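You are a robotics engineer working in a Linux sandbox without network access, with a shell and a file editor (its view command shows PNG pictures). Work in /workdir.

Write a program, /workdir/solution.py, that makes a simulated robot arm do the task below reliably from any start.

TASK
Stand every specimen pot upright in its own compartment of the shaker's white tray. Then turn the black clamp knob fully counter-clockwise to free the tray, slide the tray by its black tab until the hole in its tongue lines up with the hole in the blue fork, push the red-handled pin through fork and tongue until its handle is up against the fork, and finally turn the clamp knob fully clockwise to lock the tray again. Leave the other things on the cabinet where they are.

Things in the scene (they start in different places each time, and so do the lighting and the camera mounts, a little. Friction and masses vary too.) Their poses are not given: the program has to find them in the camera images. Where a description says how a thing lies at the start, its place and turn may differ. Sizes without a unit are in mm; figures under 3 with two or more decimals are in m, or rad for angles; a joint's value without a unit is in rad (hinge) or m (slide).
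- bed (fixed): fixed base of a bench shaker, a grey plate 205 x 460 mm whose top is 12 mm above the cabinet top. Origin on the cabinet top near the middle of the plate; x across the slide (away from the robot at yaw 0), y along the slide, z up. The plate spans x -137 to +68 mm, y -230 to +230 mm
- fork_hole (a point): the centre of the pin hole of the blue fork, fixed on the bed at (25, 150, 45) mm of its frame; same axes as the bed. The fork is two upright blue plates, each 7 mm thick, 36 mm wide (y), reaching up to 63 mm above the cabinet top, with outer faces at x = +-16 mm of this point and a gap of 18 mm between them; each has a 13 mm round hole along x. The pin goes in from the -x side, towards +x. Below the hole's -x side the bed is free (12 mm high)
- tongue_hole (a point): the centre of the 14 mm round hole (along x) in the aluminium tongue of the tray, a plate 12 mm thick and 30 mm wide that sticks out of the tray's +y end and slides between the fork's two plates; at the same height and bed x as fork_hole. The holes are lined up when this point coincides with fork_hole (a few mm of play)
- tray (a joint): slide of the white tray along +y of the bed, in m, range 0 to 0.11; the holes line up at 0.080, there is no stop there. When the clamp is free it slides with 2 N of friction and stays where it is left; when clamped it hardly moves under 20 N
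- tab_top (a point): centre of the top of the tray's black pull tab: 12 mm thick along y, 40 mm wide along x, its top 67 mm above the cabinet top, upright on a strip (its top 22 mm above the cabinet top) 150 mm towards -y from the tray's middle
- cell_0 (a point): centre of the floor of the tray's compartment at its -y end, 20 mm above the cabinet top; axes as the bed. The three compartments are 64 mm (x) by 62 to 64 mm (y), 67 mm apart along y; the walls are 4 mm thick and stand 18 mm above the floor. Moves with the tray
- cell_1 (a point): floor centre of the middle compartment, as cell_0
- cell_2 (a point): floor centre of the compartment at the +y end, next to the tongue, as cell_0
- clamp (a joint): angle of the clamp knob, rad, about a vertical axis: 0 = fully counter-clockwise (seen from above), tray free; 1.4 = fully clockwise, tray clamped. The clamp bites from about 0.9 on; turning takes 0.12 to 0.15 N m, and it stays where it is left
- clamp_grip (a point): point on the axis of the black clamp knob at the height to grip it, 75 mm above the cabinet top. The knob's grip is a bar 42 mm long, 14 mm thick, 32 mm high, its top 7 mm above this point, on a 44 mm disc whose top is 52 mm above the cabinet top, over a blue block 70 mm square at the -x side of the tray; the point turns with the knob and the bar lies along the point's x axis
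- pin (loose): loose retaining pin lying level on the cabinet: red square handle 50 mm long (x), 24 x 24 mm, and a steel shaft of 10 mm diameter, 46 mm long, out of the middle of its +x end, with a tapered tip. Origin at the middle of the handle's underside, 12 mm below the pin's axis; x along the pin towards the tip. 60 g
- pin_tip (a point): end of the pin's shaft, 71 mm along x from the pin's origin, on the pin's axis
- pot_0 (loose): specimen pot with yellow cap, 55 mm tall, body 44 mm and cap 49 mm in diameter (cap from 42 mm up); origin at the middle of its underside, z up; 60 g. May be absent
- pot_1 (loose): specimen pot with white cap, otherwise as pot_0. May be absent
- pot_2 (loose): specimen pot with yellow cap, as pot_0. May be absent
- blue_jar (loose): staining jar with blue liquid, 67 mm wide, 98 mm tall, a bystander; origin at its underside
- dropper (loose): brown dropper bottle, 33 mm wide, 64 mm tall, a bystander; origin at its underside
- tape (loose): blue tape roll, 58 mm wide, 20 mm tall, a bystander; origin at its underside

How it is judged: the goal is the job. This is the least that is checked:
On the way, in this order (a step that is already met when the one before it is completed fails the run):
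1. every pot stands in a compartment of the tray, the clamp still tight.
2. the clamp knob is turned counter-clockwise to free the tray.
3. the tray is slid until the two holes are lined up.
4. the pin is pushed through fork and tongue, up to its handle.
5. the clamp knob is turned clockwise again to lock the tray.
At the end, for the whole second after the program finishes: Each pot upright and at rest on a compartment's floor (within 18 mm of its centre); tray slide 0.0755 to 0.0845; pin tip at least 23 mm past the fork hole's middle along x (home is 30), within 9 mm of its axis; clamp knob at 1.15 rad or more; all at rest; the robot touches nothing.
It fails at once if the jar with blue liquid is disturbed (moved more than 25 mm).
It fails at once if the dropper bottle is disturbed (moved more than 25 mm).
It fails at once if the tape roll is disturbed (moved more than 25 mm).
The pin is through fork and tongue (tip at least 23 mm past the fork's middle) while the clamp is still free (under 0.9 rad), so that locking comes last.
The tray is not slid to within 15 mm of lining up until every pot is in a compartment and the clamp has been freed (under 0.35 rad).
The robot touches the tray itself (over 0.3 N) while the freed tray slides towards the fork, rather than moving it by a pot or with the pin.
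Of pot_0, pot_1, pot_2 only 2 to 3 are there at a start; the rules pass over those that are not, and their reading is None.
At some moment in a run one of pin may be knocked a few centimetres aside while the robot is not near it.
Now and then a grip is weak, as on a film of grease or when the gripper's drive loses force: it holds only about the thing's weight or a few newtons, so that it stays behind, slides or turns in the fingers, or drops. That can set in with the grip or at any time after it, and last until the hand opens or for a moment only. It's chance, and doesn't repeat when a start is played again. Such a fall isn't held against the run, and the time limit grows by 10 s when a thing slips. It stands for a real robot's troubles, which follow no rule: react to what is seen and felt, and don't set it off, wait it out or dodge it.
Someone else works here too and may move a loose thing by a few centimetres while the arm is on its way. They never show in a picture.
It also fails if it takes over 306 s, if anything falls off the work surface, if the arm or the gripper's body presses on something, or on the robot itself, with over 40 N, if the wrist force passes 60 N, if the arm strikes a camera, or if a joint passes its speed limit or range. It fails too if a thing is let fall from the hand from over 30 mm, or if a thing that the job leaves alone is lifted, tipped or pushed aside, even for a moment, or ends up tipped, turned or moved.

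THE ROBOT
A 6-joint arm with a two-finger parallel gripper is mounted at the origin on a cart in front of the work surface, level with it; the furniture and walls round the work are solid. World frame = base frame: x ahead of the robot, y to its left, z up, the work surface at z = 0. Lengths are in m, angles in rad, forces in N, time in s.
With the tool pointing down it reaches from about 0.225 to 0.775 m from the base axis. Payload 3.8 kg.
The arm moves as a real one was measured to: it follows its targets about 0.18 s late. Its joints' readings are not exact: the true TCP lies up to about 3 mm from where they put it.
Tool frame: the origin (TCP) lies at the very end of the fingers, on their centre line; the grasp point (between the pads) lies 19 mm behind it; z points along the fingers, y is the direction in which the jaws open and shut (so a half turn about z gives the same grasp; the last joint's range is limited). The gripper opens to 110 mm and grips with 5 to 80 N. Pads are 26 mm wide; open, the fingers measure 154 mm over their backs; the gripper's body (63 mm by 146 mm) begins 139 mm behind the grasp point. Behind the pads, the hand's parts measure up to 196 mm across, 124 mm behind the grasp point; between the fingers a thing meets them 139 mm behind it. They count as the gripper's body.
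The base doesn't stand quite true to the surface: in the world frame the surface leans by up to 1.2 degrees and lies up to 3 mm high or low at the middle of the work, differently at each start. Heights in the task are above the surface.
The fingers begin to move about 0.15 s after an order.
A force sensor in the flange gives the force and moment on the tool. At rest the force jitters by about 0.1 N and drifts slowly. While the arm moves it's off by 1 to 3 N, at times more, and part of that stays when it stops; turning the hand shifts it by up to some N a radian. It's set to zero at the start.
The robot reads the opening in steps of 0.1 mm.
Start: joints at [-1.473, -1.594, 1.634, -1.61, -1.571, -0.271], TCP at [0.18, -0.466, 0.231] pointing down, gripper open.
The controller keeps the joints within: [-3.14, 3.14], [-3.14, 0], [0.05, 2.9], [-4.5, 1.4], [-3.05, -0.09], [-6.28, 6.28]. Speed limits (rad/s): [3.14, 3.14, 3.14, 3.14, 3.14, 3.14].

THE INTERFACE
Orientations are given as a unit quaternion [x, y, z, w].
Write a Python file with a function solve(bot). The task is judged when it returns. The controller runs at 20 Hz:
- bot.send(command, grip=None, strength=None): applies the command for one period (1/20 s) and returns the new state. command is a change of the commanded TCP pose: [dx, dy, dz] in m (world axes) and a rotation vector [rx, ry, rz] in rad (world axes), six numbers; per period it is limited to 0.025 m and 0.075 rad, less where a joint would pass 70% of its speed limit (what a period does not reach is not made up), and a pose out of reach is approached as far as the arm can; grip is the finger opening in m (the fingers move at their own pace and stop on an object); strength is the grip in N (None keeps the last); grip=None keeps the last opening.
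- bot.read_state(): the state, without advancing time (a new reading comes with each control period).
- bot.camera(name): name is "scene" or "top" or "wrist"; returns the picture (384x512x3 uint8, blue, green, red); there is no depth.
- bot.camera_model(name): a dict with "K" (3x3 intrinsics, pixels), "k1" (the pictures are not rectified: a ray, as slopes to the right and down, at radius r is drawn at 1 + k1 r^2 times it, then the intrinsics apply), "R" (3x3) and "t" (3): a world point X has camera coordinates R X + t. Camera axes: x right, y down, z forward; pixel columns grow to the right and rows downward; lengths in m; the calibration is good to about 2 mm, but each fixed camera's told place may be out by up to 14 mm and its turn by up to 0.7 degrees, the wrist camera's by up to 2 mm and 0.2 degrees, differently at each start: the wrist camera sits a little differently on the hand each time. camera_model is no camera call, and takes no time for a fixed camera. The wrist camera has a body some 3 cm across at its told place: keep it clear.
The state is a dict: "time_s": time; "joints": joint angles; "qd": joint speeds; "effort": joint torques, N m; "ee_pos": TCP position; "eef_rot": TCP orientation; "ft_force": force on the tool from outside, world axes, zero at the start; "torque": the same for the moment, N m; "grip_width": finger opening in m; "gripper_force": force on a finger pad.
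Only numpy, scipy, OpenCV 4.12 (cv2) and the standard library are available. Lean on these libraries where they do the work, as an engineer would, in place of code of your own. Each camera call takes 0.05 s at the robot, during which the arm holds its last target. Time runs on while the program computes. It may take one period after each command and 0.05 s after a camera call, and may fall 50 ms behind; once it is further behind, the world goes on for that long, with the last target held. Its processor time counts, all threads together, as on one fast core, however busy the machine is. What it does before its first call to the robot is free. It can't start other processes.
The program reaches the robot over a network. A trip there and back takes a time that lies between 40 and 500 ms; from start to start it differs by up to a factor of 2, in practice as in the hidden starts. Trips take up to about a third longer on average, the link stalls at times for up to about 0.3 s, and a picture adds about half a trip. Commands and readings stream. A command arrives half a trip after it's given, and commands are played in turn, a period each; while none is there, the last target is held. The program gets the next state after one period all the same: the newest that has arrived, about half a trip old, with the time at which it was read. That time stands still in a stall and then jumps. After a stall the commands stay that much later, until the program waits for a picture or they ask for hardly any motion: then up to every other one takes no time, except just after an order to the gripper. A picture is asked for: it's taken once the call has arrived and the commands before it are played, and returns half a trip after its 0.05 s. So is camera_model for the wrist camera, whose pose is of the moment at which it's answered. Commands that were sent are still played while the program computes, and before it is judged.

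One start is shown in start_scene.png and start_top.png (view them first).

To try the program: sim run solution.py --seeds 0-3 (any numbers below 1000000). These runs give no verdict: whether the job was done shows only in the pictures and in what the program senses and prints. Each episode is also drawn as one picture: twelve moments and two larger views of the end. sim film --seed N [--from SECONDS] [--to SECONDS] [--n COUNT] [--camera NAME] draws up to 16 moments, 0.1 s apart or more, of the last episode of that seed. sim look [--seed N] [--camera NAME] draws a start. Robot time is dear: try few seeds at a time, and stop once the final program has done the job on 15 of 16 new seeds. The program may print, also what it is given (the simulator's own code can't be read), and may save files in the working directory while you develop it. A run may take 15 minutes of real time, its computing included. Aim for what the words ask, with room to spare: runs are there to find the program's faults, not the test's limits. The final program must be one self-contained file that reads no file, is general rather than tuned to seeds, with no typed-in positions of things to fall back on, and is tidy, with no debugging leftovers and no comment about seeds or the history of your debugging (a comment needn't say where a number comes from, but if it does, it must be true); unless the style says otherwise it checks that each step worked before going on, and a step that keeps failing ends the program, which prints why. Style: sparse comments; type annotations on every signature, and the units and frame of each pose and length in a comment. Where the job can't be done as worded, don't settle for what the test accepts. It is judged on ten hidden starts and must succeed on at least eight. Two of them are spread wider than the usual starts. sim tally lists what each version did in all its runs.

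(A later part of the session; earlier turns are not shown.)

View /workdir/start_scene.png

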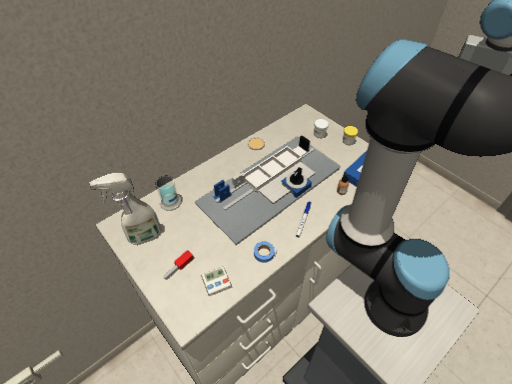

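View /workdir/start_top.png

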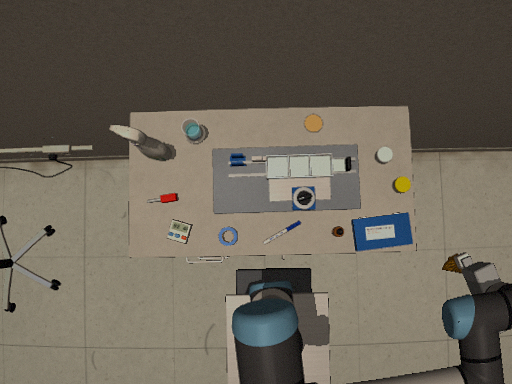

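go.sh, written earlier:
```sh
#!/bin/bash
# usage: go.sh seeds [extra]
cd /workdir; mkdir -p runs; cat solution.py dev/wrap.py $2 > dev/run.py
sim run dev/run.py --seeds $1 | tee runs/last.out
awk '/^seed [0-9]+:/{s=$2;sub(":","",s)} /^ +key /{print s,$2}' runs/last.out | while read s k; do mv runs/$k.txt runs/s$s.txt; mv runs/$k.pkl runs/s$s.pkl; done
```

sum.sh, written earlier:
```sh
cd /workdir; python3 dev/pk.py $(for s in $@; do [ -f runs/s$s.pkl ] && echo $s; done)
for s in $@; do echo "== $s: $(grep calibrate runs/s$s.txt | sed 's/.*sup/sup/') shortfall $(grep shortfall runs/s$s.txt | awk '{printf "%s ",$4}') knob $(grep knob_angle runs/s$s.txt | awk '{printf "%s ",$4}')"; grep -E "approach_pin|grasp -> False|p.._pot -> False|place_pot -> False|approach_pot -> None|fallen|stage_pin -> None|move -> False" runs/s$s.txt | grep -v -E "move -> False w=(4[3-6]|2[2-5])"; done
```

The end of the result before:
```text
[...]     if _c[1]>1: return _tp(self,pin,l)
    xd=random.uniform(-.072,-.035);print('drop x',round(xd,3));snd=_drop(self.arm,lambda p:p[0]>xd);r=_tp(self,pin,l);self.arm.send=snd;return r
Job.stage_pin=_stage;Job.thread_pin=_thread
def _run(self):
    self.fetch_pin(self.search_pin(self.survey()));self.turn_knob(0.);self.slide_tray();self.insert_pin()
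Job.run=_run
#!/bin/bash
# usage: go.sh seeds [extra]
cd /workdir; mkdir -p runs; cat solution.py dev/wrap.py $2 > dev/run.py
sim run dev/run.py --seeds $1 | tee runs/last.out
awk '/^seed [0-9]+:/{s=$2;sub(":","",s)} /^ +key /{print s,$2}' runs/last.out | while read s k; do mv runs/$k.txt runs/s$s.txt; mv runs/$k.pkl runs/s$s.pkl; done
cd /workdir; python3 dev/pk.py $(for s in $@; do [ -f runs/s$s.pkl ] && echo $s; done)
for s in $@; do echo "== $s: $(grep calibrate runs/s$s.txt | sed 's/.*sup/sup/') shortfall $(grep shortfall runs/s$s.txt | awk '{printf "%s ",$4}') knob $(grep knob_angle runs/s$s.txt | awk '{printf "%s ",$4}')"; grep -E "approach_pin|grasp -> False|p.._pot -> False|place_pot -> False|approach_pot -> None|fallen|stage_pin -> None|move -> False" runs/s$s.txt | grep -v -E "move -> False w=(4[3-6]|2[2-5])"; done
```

```bash
cd /workdir && python3 - <<'E'
import sys;sys.path.insert(0,'dev')
from ed import *
rep('''    def open(self, width: float, wait''','''    def reach(self, grip: Array, depth: float) -> bool:
        """Go to the TCP pose `grip`, slowly over the last `depth`, where a fingertip could land on something."""
        self.move(backed(grip, depth), speed=0.1)
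        return self.move(grip, speed=0.012, limit=6)

    def open(self, width: float, wait''')
rep('''(arm.move(grip, speed=0.04, limit=6) and arm.take(2 * CAP_RADIUS, POT_OPENING)''','''(arm.reach(grip, 0.032) and arm.take(2 * CAP_RADIUS, POT_OPENING)''')
rep('''        if not arm.move(grip, speed=0.03, limit=6):
            arm.move(shifted(arm.pose, dz=2 * MM))''','''        if not arm.reach(grip, 0.04):
            arm.move(shifted(arm.pose, dz=2 * MM))''')
rep('''        if not arm.move(self.pin_grip(pin), speed=0.035, limit=6):''','''        if not arm.reach(self.pin_grip(pin), 0.026):''')
rep('''        point = apply(pin, (-2 * MM, 0, PIN_HOLD))
''','''        point = apply(pin, (-2 * MM, 0, PIN_HOLD))
        if inside(PLATE, apply(pin, grid((0, 0, 0), (0.02, 0.03), 0.01))).any():  # a finger is over the bed
            point[2] = max(point[2], BED_TOP + 3 * MM)
''')
rep('''            if in_fork(pin) and pin[0, 3] > PIN_HOME[0] - 2.5 * MM:
                return
            if self.take_pin(pin):
                if in_fork(pin):
                    expected = self.push_pin(PIN_HOME[0] - pin[0, 3])
''','''            shortfall = PIN_HOME[0] - pin[0, 3]
            if in_fork(pin) and shortfall < 2.5 * MM:
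                return
            if self.take_pin(pin):
                if in_fork(pin):
                    expected = self.push_pin(shortfall) if shortfall < 0.011 else self.pull_pin(pin)
''')
rep('''        return pose_of(PIN_HOME)

''','''        return pose_of(PIN_HOME)

    def pull_pin(self, pin: Array) -> Array | None:
        """Draw out the pin gripped at `pin` and lay it down: let go part-way in, it sags and would jam."""
        back = PIN_STAGE[0] - pin[0, 3]
        if self.arm.move(shifted(self.arm.pose, dx=back), speed=0.02, limit=12):
            return self.stage_pin(shifted(pin, dx=back))
        return pin

''')
save()
E
cat dev/wrap.py | head -70; dev/go.sh 112,115 dev/x_pin.py | grep -v -E "key|printed|drawn"; bash dev/sum.sh 112 115
```

```text

# ---- dev wrapper
import pickle as _pk, os as _os
np.set_printoptions(precision=4,suppress=True,linewidth=200)
class _Ev:
    def __init__(s,p): s.f=open(p,'w')
    def append(s,x): s.f.write(x+'\n');s.f.flush()
class _Bot:
    def __init__(s,b): s.b=b;s.log=[];s.pics=[];s.t=0;s.ev=_Ev('/workdir/runs/%.6f.txt'%b.camera_model('top')['t'][0]);print('key %.6f'%b.camera_model('top')['t'][0],flush=True)
    def send(s,c,**k):
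        r=s.b.send(c,**k);s.log.append(r);s.t=r['time_s'];return r
    def read_state(s): return s.b.read_state()
    def camera(s,n):
        im=s.b.camera(n);s.pics.append((s.t,n,im));return im
    def camera_model(s,n): return s.b.camera_model(n)
_solve=solve;_B=[None];_fits=[];_views=[]
def _short(x):
    if isinstance(x,Fit): return f'Fit({_short(x.pose)} sl {x.slide*1e3:.1f} sup {x.support:.2f})'
    if isinstance(x,np.ndarray) and x.shape==(4,4): return f'<{(x[:3,3]*1e3).round(1)} y{np.degrees(yaw_of(x)):.1f} p{np.degrees(-np.arcsin(x[2,0])):.1f}>'
    if isinstance(x,np.ndarray) and x.size<8: return str((x*1e3).round(1))
    if isinstance(x,(list,tuple)): return '['+', '.join(_short(i) for i in x)+']'
    if isinstance(x,(float,np.floating)): return f'{x:.4f}'
    if isinstance(x,(bool,np.bool_,int,type(None))): return str(x)
    return '.'
_s0=_short
def _short(x): return _s0(x)+(f' mount {(x.mount[:3,3]*1e3).round(1)}' if isinstance(x,Fit) and x.mount[0,3] else '')
def _trace(o,n,cond=lambda r:True):
    f=o[n] if isinstance(o,dict) else getattr(o,n,None)
    if f is None: return
    def g(*a,**k):
        r=f(*a,**k)
        if cond(r): _B[0].ev.append(f'{_B[0].t:6.1f} {n} -> {_short(r)}'+(f' w={a[0].width*1e3:.1f} at {_short(a[0].pose)}' if o is Arm else ''))
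        return r
    o.__setitem__(n,g) if isinstance(o,dict) else setattr(o,n,g)
_fe=fit_edges
def fit_edges(views,outline,guess,doubt,reaches):
    r=_fe(views,outline,guess,doubt,reaches)
    for v in views*(tuple(reaches)!=(8,4)):
        w=replace(v,camera=r.mount@v.camera@r.pose);e=outline(w.eye());e=e[:,:3]+np.outer(e[:,6],(0,r.slide,0))
        _fits.append((_B[0].t,id(v.image),r.support,w.project(e).astype('f4')))
    return r
_lk=Arm.look
def _look(s):
    v=_lk(s);_views.append((_B[0].t,id(v.image),v,s.frame.copy(),s.pose));return v
Arm.look=_look
for _n in ['find_pots','find_cap','find_newcomers','find_pin','knob_angle','find_wall','find_bottle','calibrate','match_tray','find_fallen_pot']:
    if _n in globals(): _trace(globals(),_n)
for _n in ['sight','approach_pot','pick_pot','place_pot','cell_filled','turn_knob','tray_shortfall','approach_pin','thread_pin','stage_pin','search_pin','jaw_yaw','right_pot']: _trace(Job,_n)
_trace(Arm,'move',lambda r:not r);_trace(Arm,'grasp')
def solve(bot):
    b=_B[0]=_Bot(bot)
    try: _solve(b)
    finally:
        key='%.6f'%bot.camera_model('top')['t'][0]
        _pk.dump(dict(log=b.log,pics=[(t,n,cv2.imencode('.png',i)[1]) for t,n,i in b.pics if n!='wrist'],fits=_fits,views=[(t,i,dict(v.__dict__,image=cv2.imencode('.png',np.clip(v.image+.5,0,255).astype(np.uint8))[1],clear=cv2.imencode('.png',v.clear)[1]),f,p) for t,i,v,f,p in _views],top=bot.camera_model('top')),open(f'/workdir/runs/{key}.pkl','wb'))
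seed 112: ran (153.56 s, 3.17 s of it while the program computed)
  peaks (forces smoothed over 0.04 s; joint_speed as a share of its limit): {'wrist_N': 16.19, 'joint_speed': 0.56}; upsets: ['pin knocked at 30.9 s']
    drop y 0.443
    drop x -0.064
    Done: pots loaded, tray slid home, pinned and clamped
seed 115: ran (149.88 s, 3.07 s of it while the program computed)
  peaks (forces smoothed over 0.04 s; joint_speed as a share of its limit): {'wrist_N': 26.65, 'joint_speed': 0.37}; upsets: ['pin knocked at 8.5 s']
    drop y 0.272
    drop x -0.036
    Done: pots loaded, tray slid home, pinned and clamped
2 run
112 [(128.2, 11), (146.7, 17)]
115 [(57.3, 14), (102.5, 14), (123.7, 28), (125.7, 28), (141.8, 16)]
== 112: sup 0.91) mount [2.3 0.5 0.1] shortfall 0.0002  knob 1.3502 -0.0006 
  19.8 approach_pin -> <[ -5.6 444.8   0. ] y-96.1 p-0.0>
  31.6 stage_pin -> None
  42.4 approach_pin -> <[-12.4 370.7   0. ] y-73.5 p-0.0>
  64.7 approach_pin -> <[-85.2 162.7  12. ] y-0.7 p-0.0>
  93.2 approach_pin -> <[-85.1 162.7  12. ] y-0.7 p-0.0>
 114.4 approach_pin -> <[-65.6 137.2  12. ] y-4.6 p-0.0>
 135.1 approach_pin -> <[-84.5 164.6  12. ] y0.1 p-0.0>
 151.9 approach_pin -> <[-15.4 149.2  33. ] y0.2 p-1.1>
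== 115: sup 0.92) mount [1.8 0.8 0.2] shortfall 0.0001  knob 1.3379 -0.0063 
  19.6 approach_pin -> <[-142.5  447.2    0. ] y-170.5 p-0.0>
  32.6 stage_pin -> None
  41.8 approach_pin -> <[-166.5  241.3    0. ] y-148.9 p-0.0>
  61.3 approach_pin -> <[-84.9 164.9  12. ] y0.2 p-0.0>
  91.1 approach_pin -> <[-85.  164.9  12. ] y0.2 p-0.0>
 109.0 approach_pin -> <[-28.4 149.5  33. ] y0.8 p-1.2>
 129.9 approach_pin -> <[-89.3 164.9  12. ] y0.0 p-0.0>
 148.2 approach_pin -> <[-14.8 148.9  33. ] y0.8 p-1.4>
```

```bash
cd /workdir && for s in 100 103 105 107 108 109 110 111; do grep knob_angle runs/s$s.txt | awk '{printf "%s ",$4}'; echo; done; python3 -m pyflakes solution.py 2>&1 | head; awk 'length>115{print FILENAME": "FNR": "length}' solution.py; python3 - <<'E'
import ast,re
src=open('solution.py').read();t=ast.parse(src)
names=set()
for n in ast.walk(t):
    if isinstance(n,(ast.FunctionDef,ast.ClassDef)): names.add(n.name)
    if isinstance(n,ast.FunctionDef):
        if n.returns is None or any(a.annotation is None and a.arg!='self' for a in n.args.args): print('unannotated',n.name)
for n in t.body:
    if isinstance(n,ast.Assign):
        for x in ast.walk(n.targets[0]):
            if isinstance(x,ast.Name): names.add(x.id)
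print([n for n in names if len(re.findall(r'\b'+n+r'\b',src))<2])
E
sim tally | tail -20; sim run --help | head -20
```

```text
1.3264 -0.0105 -0.0154 1.3918 
1.2634 -0.0061 -0.0044 1.4023 
1.2930 -0.0118 -0.0044 1.4010 
1.2565 -0.0069 0.0040 1.4002 
1.2590 0.0054 0.0019 1.4015 
1.2931 0.0011 0.0056 1.4003 
1.3602 0.0046 -0.0019 1.4028 
1.2648 0.0046 0.0034 1.4051 
['solve']
versions 1-4: 27 runs
version 5, dev/run.py: 1 runs, on seeds 6; peak wrist force 4 N, highest fall 3 mm, largest shift of a thing to be left alone 0 mm
version 6, dev/run.py: 1 runs, on seeds 6; peak wrist force 30 N, highest fall 0 mm, largest shift of a thing to be left alone 0 mm
version 7, dev/run.py: 1 runs, on seeds 6; peak wrist force 43 N, highest fall 5 mm, largest shift of a thing to be left alone 0 mm
version 8, dev/run.py: 3 runs, on seeds 6,16,24; peak wrist force 28 N, highest fall 0 mm, largest shift of a thing to be left alone 0 mm
version 9, dev/run.py: 4 runs, on seeds 11-12,18,22; peak wrist force 2 N, highest fall 43 mm, largest shift of a thing to be left alone 0 mm
version 10, dev/run.py: 4 runs, on seeds 11-12,18,22; peak wrist force 14 N, highest fall 29 mm, largest shift of a thing to be left alone 0 mm
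version 11, dev/run.py: 4 runs, on seeds 11-12,18,22; peak wrist force 27 N, highest fall 59 mm, largest shift of a thing to be left alone 0 mm
version 12, dev/run.py: 8 runs, on seeds 100-107; peak wrist force 69 N, highest fall 773 mm, largest shift of a thing to be left alone 0 mm
version 13, dev/run.py: 4 runs, on seeds 24-25,100,107; peak wrist force 8 N, highest fall 0 mm, largest shift of a thing to be left alone 0 mm
version 14, dev/run.py: 8 runs, on seeds 100,103,105,107-111; peak wrist force 16 N, highest fall 1 mm, largest shift of a thing to be left alone 0 mm
version 15, dev/run.py: 4 runs, on seeds 112-115; peak wrist force 60 N, highest fall 81 mm, largest shift of a thing to be left alone 9 mm
version 16, dev/run.py: 2 runs, on seeds 112,115; peak wrist force 27 N, highest fall 88 mm, largest shift of a thing to be left alone 0 mm
The program as it stands hasn't run.
usage: sim run [-h] [--seeds SEEDS] [--film] program

positional arguments:
  program

options:
  -h, --help     show this help message and exit
  --seeds SEEDS
  --film
```

```bash
cd /workdir && md5sum solution.py && sim run solution.py --seeds 200-203
```

```text
0102e51e16fb70758275fb5a5c590271  solution.py
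seed 200: ran (165.77 s, 2.52 s of it while the program computed)
  peaks (forces smoothed over 0.04 s; joint_speed as a share of its limit): {'wrist_N': 15.3, 'joint_speed': 0.44}
  printed:
    Done: pots loaded, tray slid home, pinned and clamped
seed 201: ran (166.98 s, 2.43 s of it while the program computed)
  peaks (forces smoothed over 0.04 s; joint_speed as a share of its limit): {'wrist_N': 16.97, 'joint_speed': 0.38}; upsets: ['pin knocked at 41.7 s']
  printed:
    Done: pots loaded, tray slid home, pinned and clamped
seed 202: ran (197.55 s, 2.37 s of it while the program computed)
  peaks (forces smoothed over 0.04 s; joint_speed as a share of its limit): {'wrist_N': 16.47, 'joint_speed': 0.35}; upsets: ['pin knocked at 43.2 s']
  printed:
    Done: pots loaded, tray slid home, pinned and clamped
seed 203: ran (199.65 s, 2.52 s of it while the program computed)
  peaks (forces smoothed over 0.04 s; joint_speed as a share of its limit): {'wrist_N': 16.13, 'joint_speed': 0.44}; upsets: ['pin knocked at 43.2 s', 'pot_0 was moved 23 mm at 44.0 s']
  printed:
    Done: pots loaded, tray slid home, pinned and clamped
seed 200 drawn, picture: /workdir/pics/film_75_200.png
seed 201 drawn, picture: /workdir/pics/film_75_201.png
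seed 202 drawn, picture: /workdir/pics/film_75_202.png
seed 203 drawn, picture: /workdir/pics/film_75_203.png
4 run
```

View /workdir/pics/film_75_200.png

View /workdir/pics/film_75_203.png

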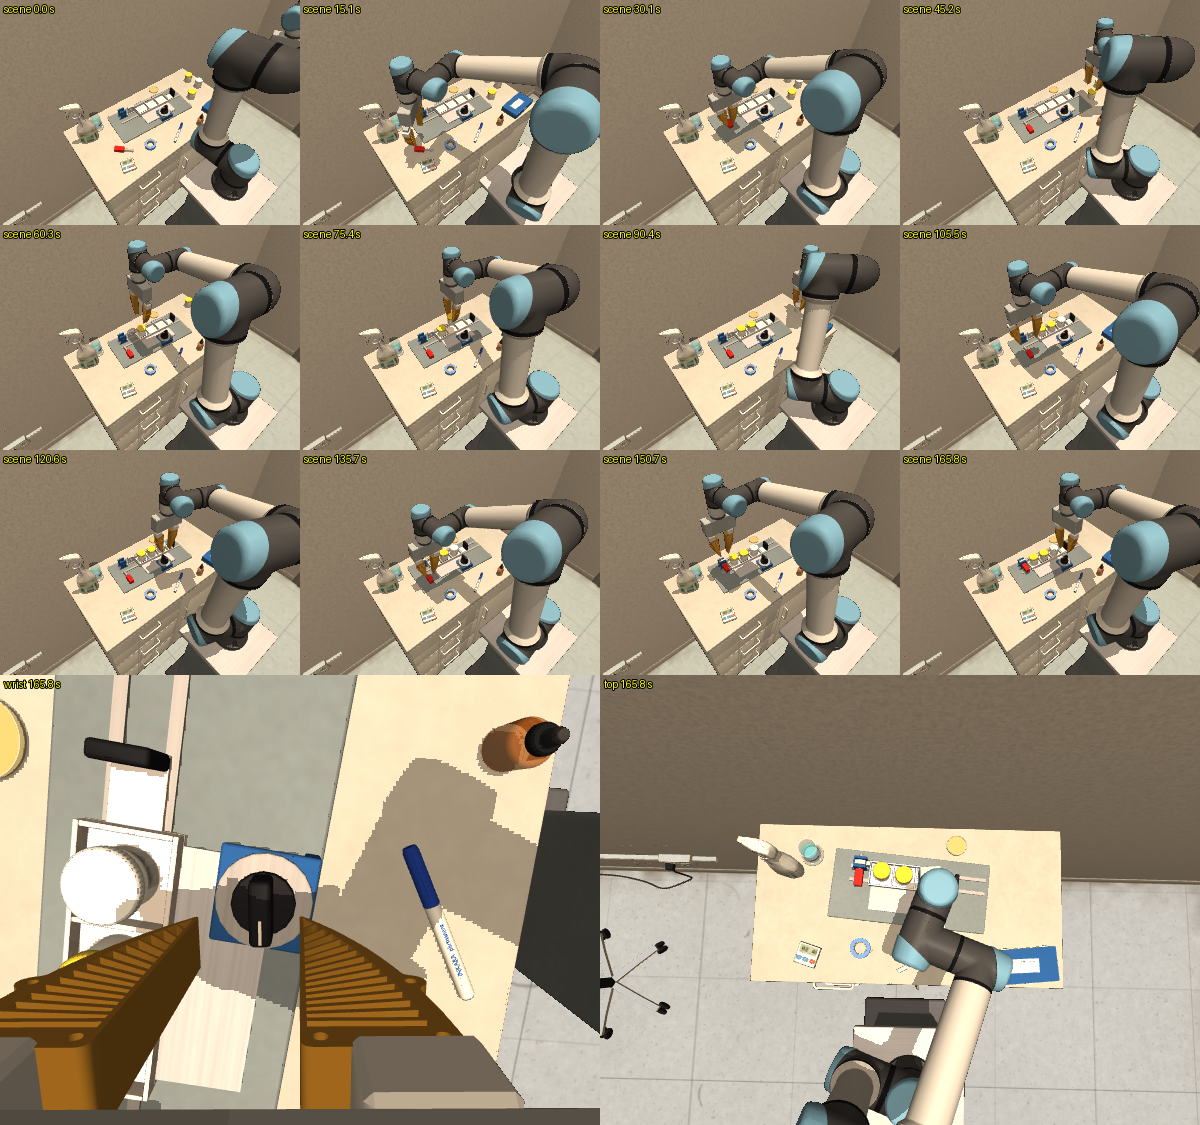

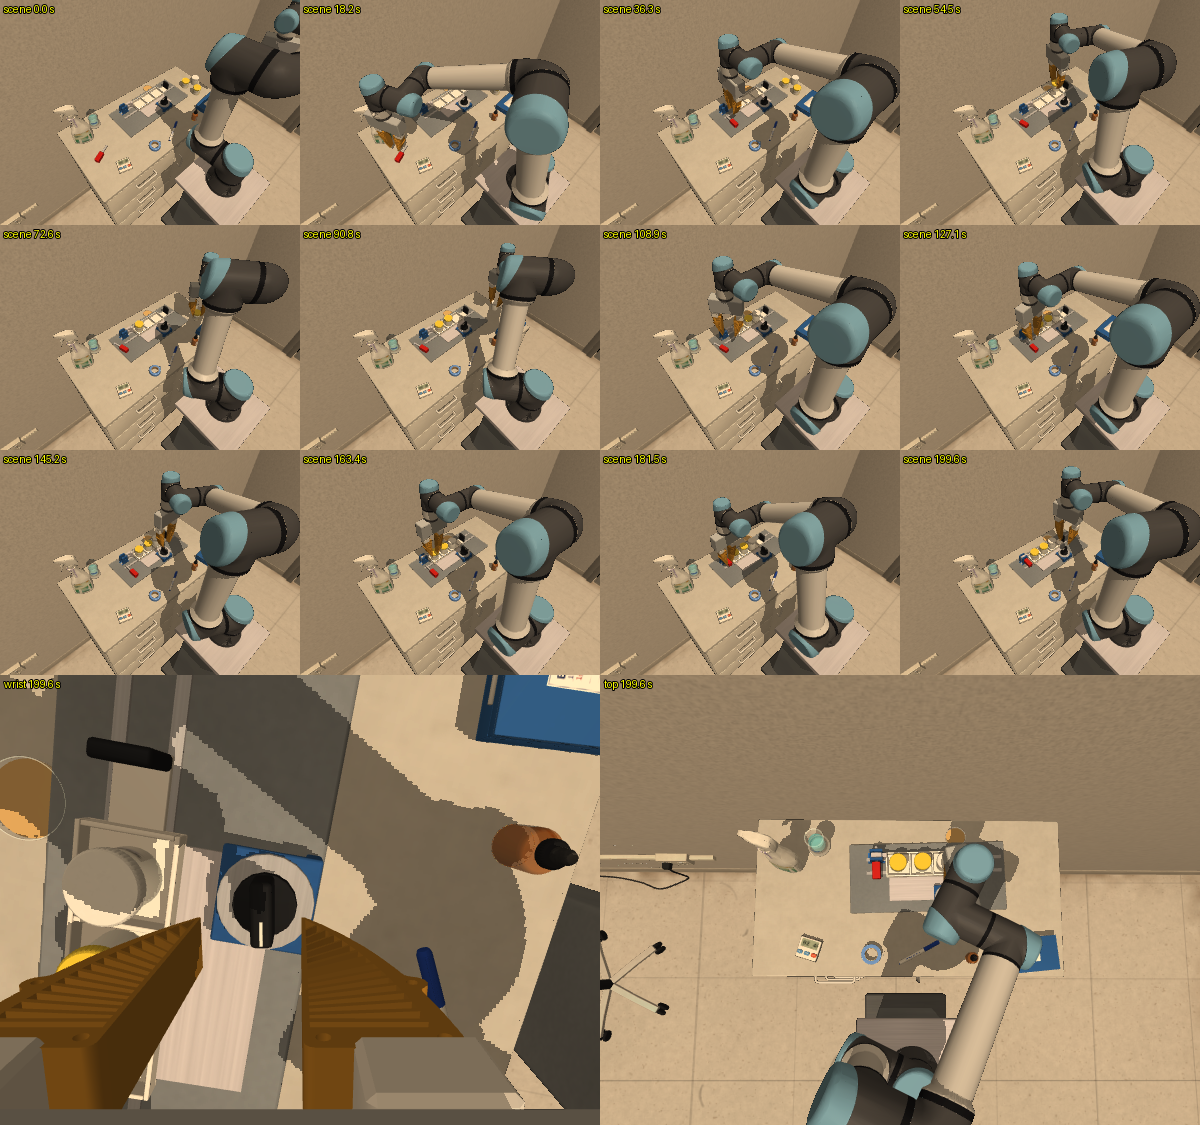

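```bash
cd /workdir && sim run solution.py --seeds 204-209
```

```text
seed 204: ran (187.6 s, 2.95 s of it while the program computed)
  peaks (forces smoothed over 0.04 s; joint_speed as a share of its limit): {'wrist_N': 12.91, 'joint_speed': 0.46}; upsets: ['pin knocked at 51.3 s']
  printed:
    Done: pots loaded, tray slid home, pinned and clamped
seed 205: stopped at 15.37 s: the force at the wrist passed 60 N (15.37 s, 2.13 s of it while the program computed)
  peaks (forces smoothed over 0.04 s; joint_speed as a share of its limit): {'wrist_N': 68.51, 'joint_speed': 0.42}
seed 206: ran (161.62 s, 2.38 s of it while the program computed)
  peaks (forces smoothed over 0.04 s; joint_speed as a share of its limit): {'wrist_N': 14.43, 'joint_speed': 0.35}; upsets: ['pot_0 was moved 22 mm at 47.8 s', 'pin knocked at 52.9 s']
  printed:
    Done: pots loaded, tray slid home, pinned and clamped
seed 207: ran (169.01 s, 2.45 s of it while the program computed)
  peaks (forces smoothed over 0.04 s; joint_speed as a share of its limit): {'wrist_N': 14.48, 'joint_speed': 0.4}; upsets: ['pot_0 was moved 16 mm at 2.6 s', 'pin knocked at 7.7 s']
  printed:
    Done: pots loaded, tray slid home, pinned and clamped
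seed 208: ran (219.5 s, 2.97 s of it while the program computed)
  peaks (forces smoothed over 0.04 s; joint_speed as a share of its limit): {'wrist_N': 19.78, 'joint_speed': 0.5}; upsets: ['pin knocked at 44.3 s']
  printed:
    Done: pots loaded, tray slid home, pinned and clamped
seed 209: ran (147.81 s, 2.5 s of it while the program computed)
  peaks (forces smoothed over 0.04 s; joint_speed as a share of its limit): {'wrist_N': 13.47, 'joint_speed': 0.5}
  printed:
    Done: pots loaded, tray slid home, pinned and clamped
seed 204 drawn, picture: /workdir/pics/film_81_204.png
seed 205 drawn, picture: /workdir/pics/film_81_205.png
seed 206 drawn, picture: /workdir/pics/film_81_206.png
seed 207 drawn, picture: /workdir/pics/film_81_207.png
seed 208 drawn, picture: /workdir/pics/film_81_208.png
seed 209 drawn, picture: /workdir/pics/film_81_209.png
6 run
```

View /workdir/pics/film_81_205.png

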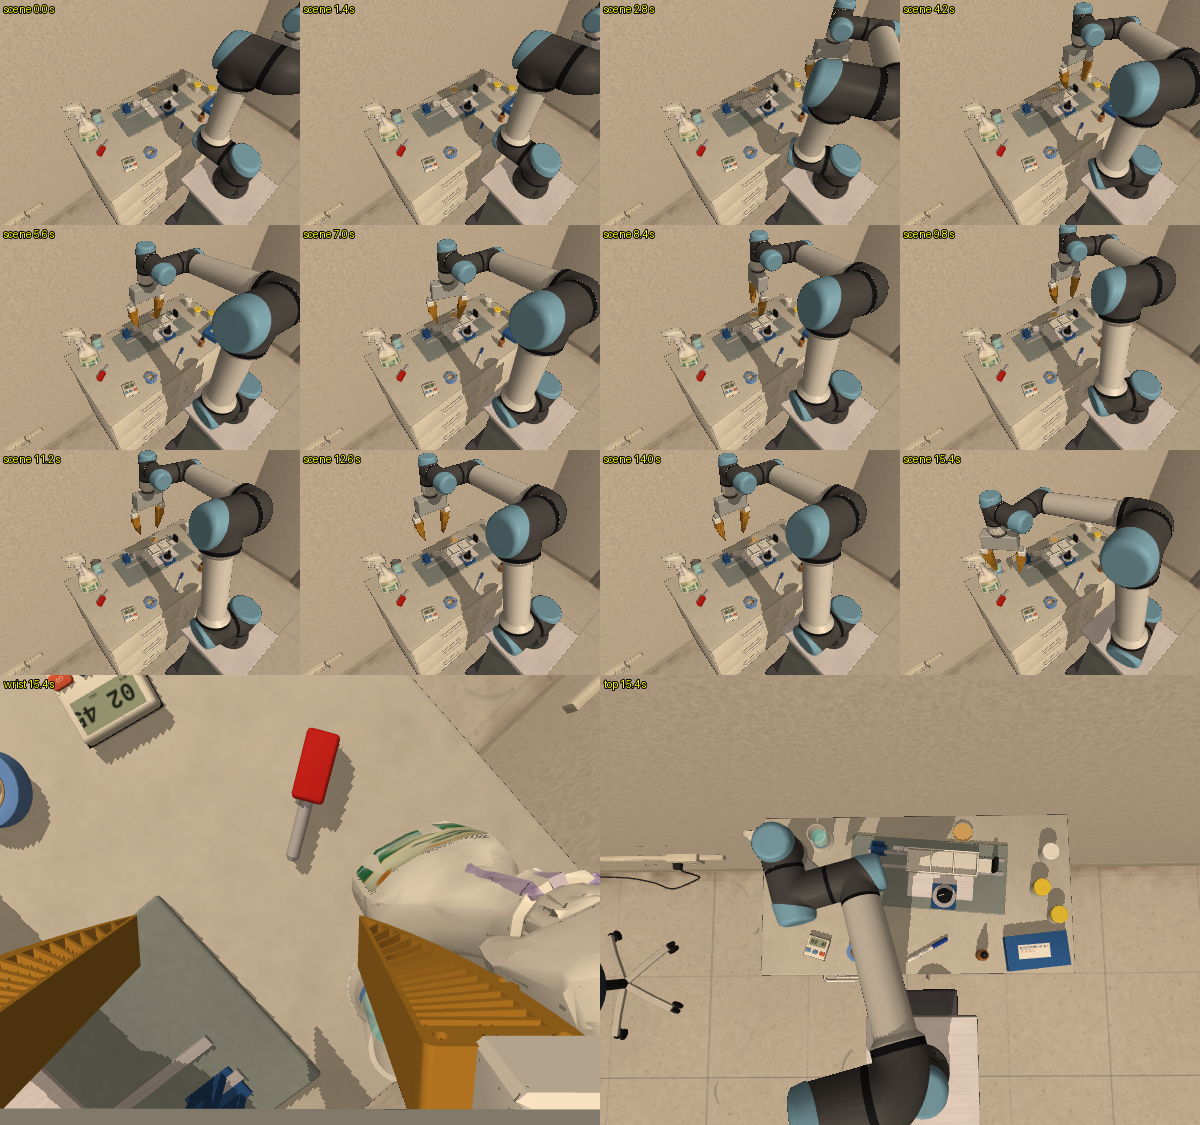

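```bash
cd /workdir && ls dev runs | head -150; cat > dev/x_survey.py <<'E'
def _run(self):
    o=self.survey();p=self.search_pin(o);print('bottle',self.bottle,'pin',p[:3,3],np.degrees(yaw_of(p)),'wall',self.wall)
    self.arm.look()
Job.run=_run
E
dev/go.sh 205 dev/x_survey.py | grep -v -E "key|printed|drawn"; cat runs/s205.txt; sim look --seed 205 --camera scene; sim look --seed 205 --camera top
```

```text
dev:
cal.py
core.py
ed.py
g.py
go.sh
gr.py
p0.py
p1.py
p2.py
pk.py
run.py
show.py
sum.sh
t1.py
t2.py
t3.py
t4.py
t5.py
t6.py
t7.py
t8.py
t9.py
task.py
tr.py
u.py
wrap.py
x_drop.py
x_late.py
x_pin.py

runs:
last.out
s100.pkl
s100.txt
s101.pkl
s101.txt
s102.pkl
s102.txt
s103.pkl
s103.txt
s104.pkl
s104.txt
s105.pkl
s105.txt
s106.pkl
s106.txt
s107.pkl
s107.txt
s108.pkl
s108.txt
s109.pkl
s109.txt
s11.pkl
s11.txt
s110.pkl
s110.txt
s111.pkl
s111.txt
s112.pkl
s112.txt
s113.pkl
s113.txt
s114.pkl
s114.txt
s115.pkl
s115.txt
s12.pkl
s12.txt
s16.pkl
s16.txt
s18.pkl
s18.txt
s22.pkl
s22.txt
s24.pkl
s24.txt
s25.pkl
s25.txt
s6.pkl
s6.txt
seed 205: ran (14.96 s, 2.09 s of it while the program computed)
  peaks (forces smoothed over 0.04 s; joint_speed as a share of its limit): {'wrist_N': 1.15, 'joint_speed': 0.32}
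    bottle None pin [-0.132  0.386  0.   ] 126.0 wall 0.7316497810501286
    Done: pots loaded, tray slid home, pinned and clamped
1 run
   0.0 match_tray -> -0.0400
  12.2 calibrate -> Fit(<[-2.9 -3.8  1.7] y-0.3 p-0.1> sl -0.1 sup 0.93) mount [ 0.4 -0.6 -0.1]
  12.2 find_wall -> 0.7316
  12.2 find_bottle -> None
  12.2 search_pin -> <[-132.  386.    0.] y126.0 p-0.0>
picture: /workdir/pics/look_11.png
picture: /workdir/pics/look_12.png
```

```bash
cd /workdir && cat dev/u.py | head -40; sed -n 1,40p dev/t9.py; ls; ls data 2>/dev/null | head -20; python3 - <<'E'
import cv2,numpy as np
a=cv2.imread('pics/look_11.png');b=cv2.imread('pics/look_12.png');print(a.shape)
cv2.imwrite('m.png',np.hstack([cv2.resize(a,(900,675)),cv2.resize(b,(900,675))]))
E
```

View /workdir/m.png

```text
import cv2,numpy as np,pickle
from scipy.spatial.transform import Rotation as Ro
np.set_printoptions(precision=4,suppress=True,linewidth=150)
def proj(m,X):
    c=np.asarray(X,float)@m['R'].T+m['t'];s=c[...,:2]/c[...,2:];s=s*(1+m['k1']*(s**2).sum(-1,keepdims=True))
    return s*np.diag(m['K'])[:2]+m['K'][:2,2]
def ray(m,uv):
    d=(np.array(uv,float)-m['K'][:2,2])/np.diag(m['K'])[:2];s=d.copy()
    for i in range(20): s=d/(1+m['k1']*(s**2).sum())
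    r=m['R'].T@np.r_[s,1];return -m['R'].T@m['t'],r/np.linalg.norm(r)
def onz(m,uv,z):
    o,r=ray(m,uv);return o+r*(z-o[2])/r[2]
def tri(l):
    A=0;b=0
    for m,uv in l:
        o,r=ray(m,uv);P=np.eye(3)-np.outer(r,r);A=A+P;b=b+P@o
    return np.linalg.solve(A,b)
import sys,pickle,re,glob;sys.path.insert(0,'.')
from solution import *
import solution
def V(v): return View(**dict(v,image=np.float32(cv2.imdecode(v['image'],1)),clear=cv2.imdecode(v['clear'],0)))
fe=solution.fit_edges;L=[]
def f2(*a): r=fe(*a);L.append(r.support);return r
solution.fit_edges=f2;best=[];second=[];emp=[]
for s in sys.argv[1:]:
    d=pickle.load(open(f'runs/s{s}.pkl','rb'));ts={float(l.split()[0]) for l in open(f'runs/s{s}.txt') if 'find_cap ' in l}
    for t,i,v,F,p in d['views']:
        if round(t,1) not in ts: continue
        v=V(v);cell=abs(p[0,3])<.001 and p[1,3]>-.15;z=.02 if cell else p[2,3]-(.15 if p[2,3]>.14 else .085)
        L.clear();find_cap(v,np.r_[p[:2,3],z],.013 if cell else .06);L.sort();best.append((round(float(L[-1]),2) if L else 0,s,round(t),bool(cell)));second+=L[:-2]
        if cell and p[1,3]>-.05: L.clear();find_cap(v,np.r_[p[:2,3],z]-(0,.067,0),.013);emp+=L
print(len(best),sorted(best)[:10]);print('second',np.round(sorted(second)[-8:],2),'empty',np.round(sorted(emp)[-8:],2))
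a.png
b.png
data
dev
m.png
m2.png
pics
runs
solution.py
start_scene.png
start_top.png
tops
e0.pkl
(384, 512, 3)
```

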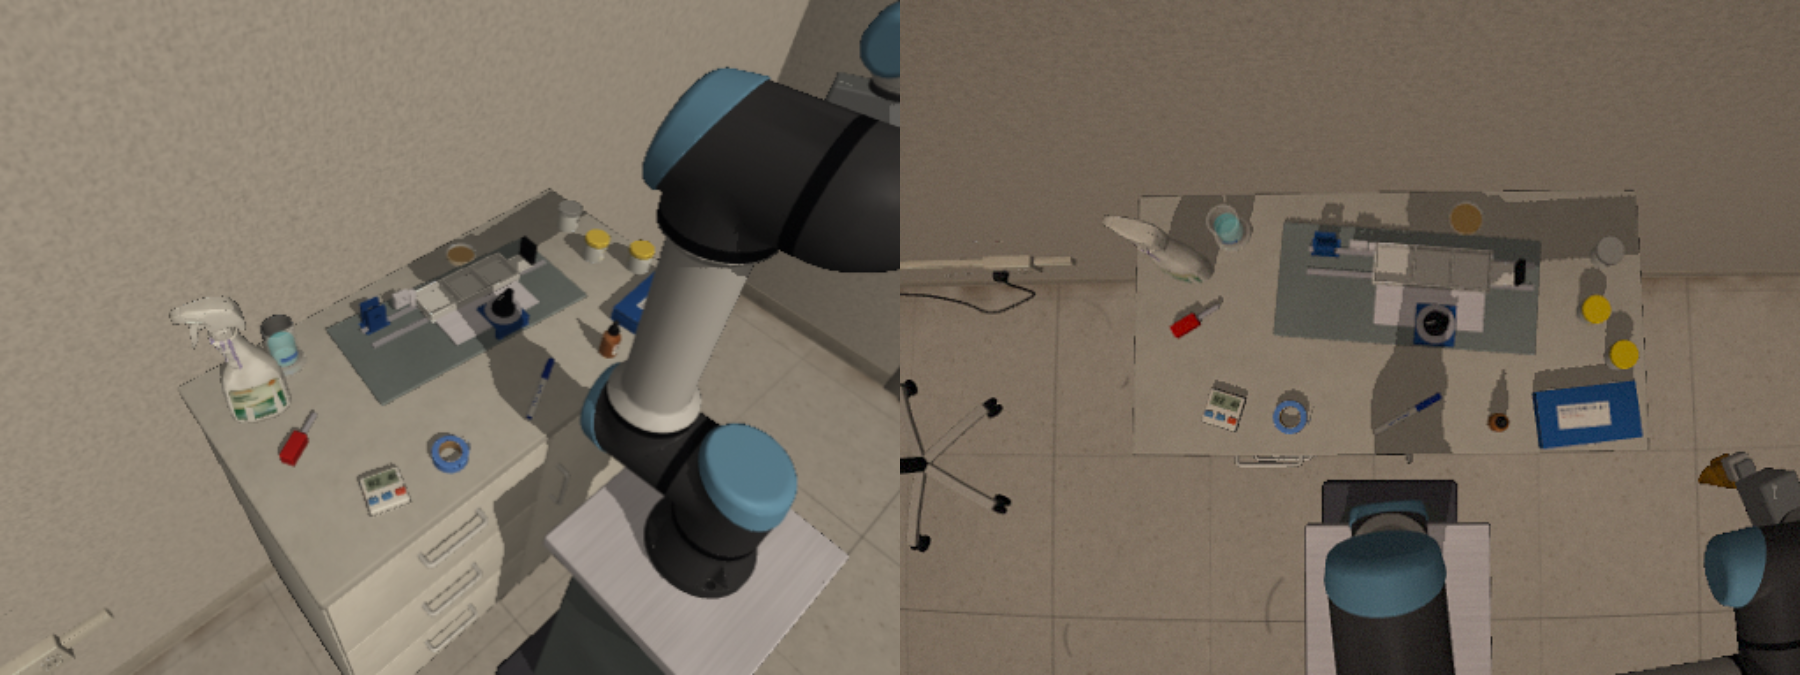

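```bash
cd /workdir && ls tops | head -5; ls tops | wc -l; cat dev/p2.py | head -20; python3 - <<'E'
import pickle,glob
f=sorted(glob.glob('tops/*'))[0]
d=pickle.load(open(f,'rb'));print(type(d),d.keys() if isinstance(d,dict) else [type(x) for x in d])
E
```

```text
t0.010245.pkl
t0.011636.pkl
t0.016763.pkl
t0.025616.pkl
t0.034155.pkl
24
import pickle,os
def solve(bot):
    o=[dict(im=bot.camera(n),m=bot.camera_model(n)) for n in ['top','scene']]
    pickle.dump(o,open(f'/workdir/tops/t{o[0]["m"]["t"][0]:.6f}.pkl','wb'));print(f'{o[0]["m"]["t"][0]:.6f}')
<class 'list'> [<class 'dict'>, <class 'dict'>]
```

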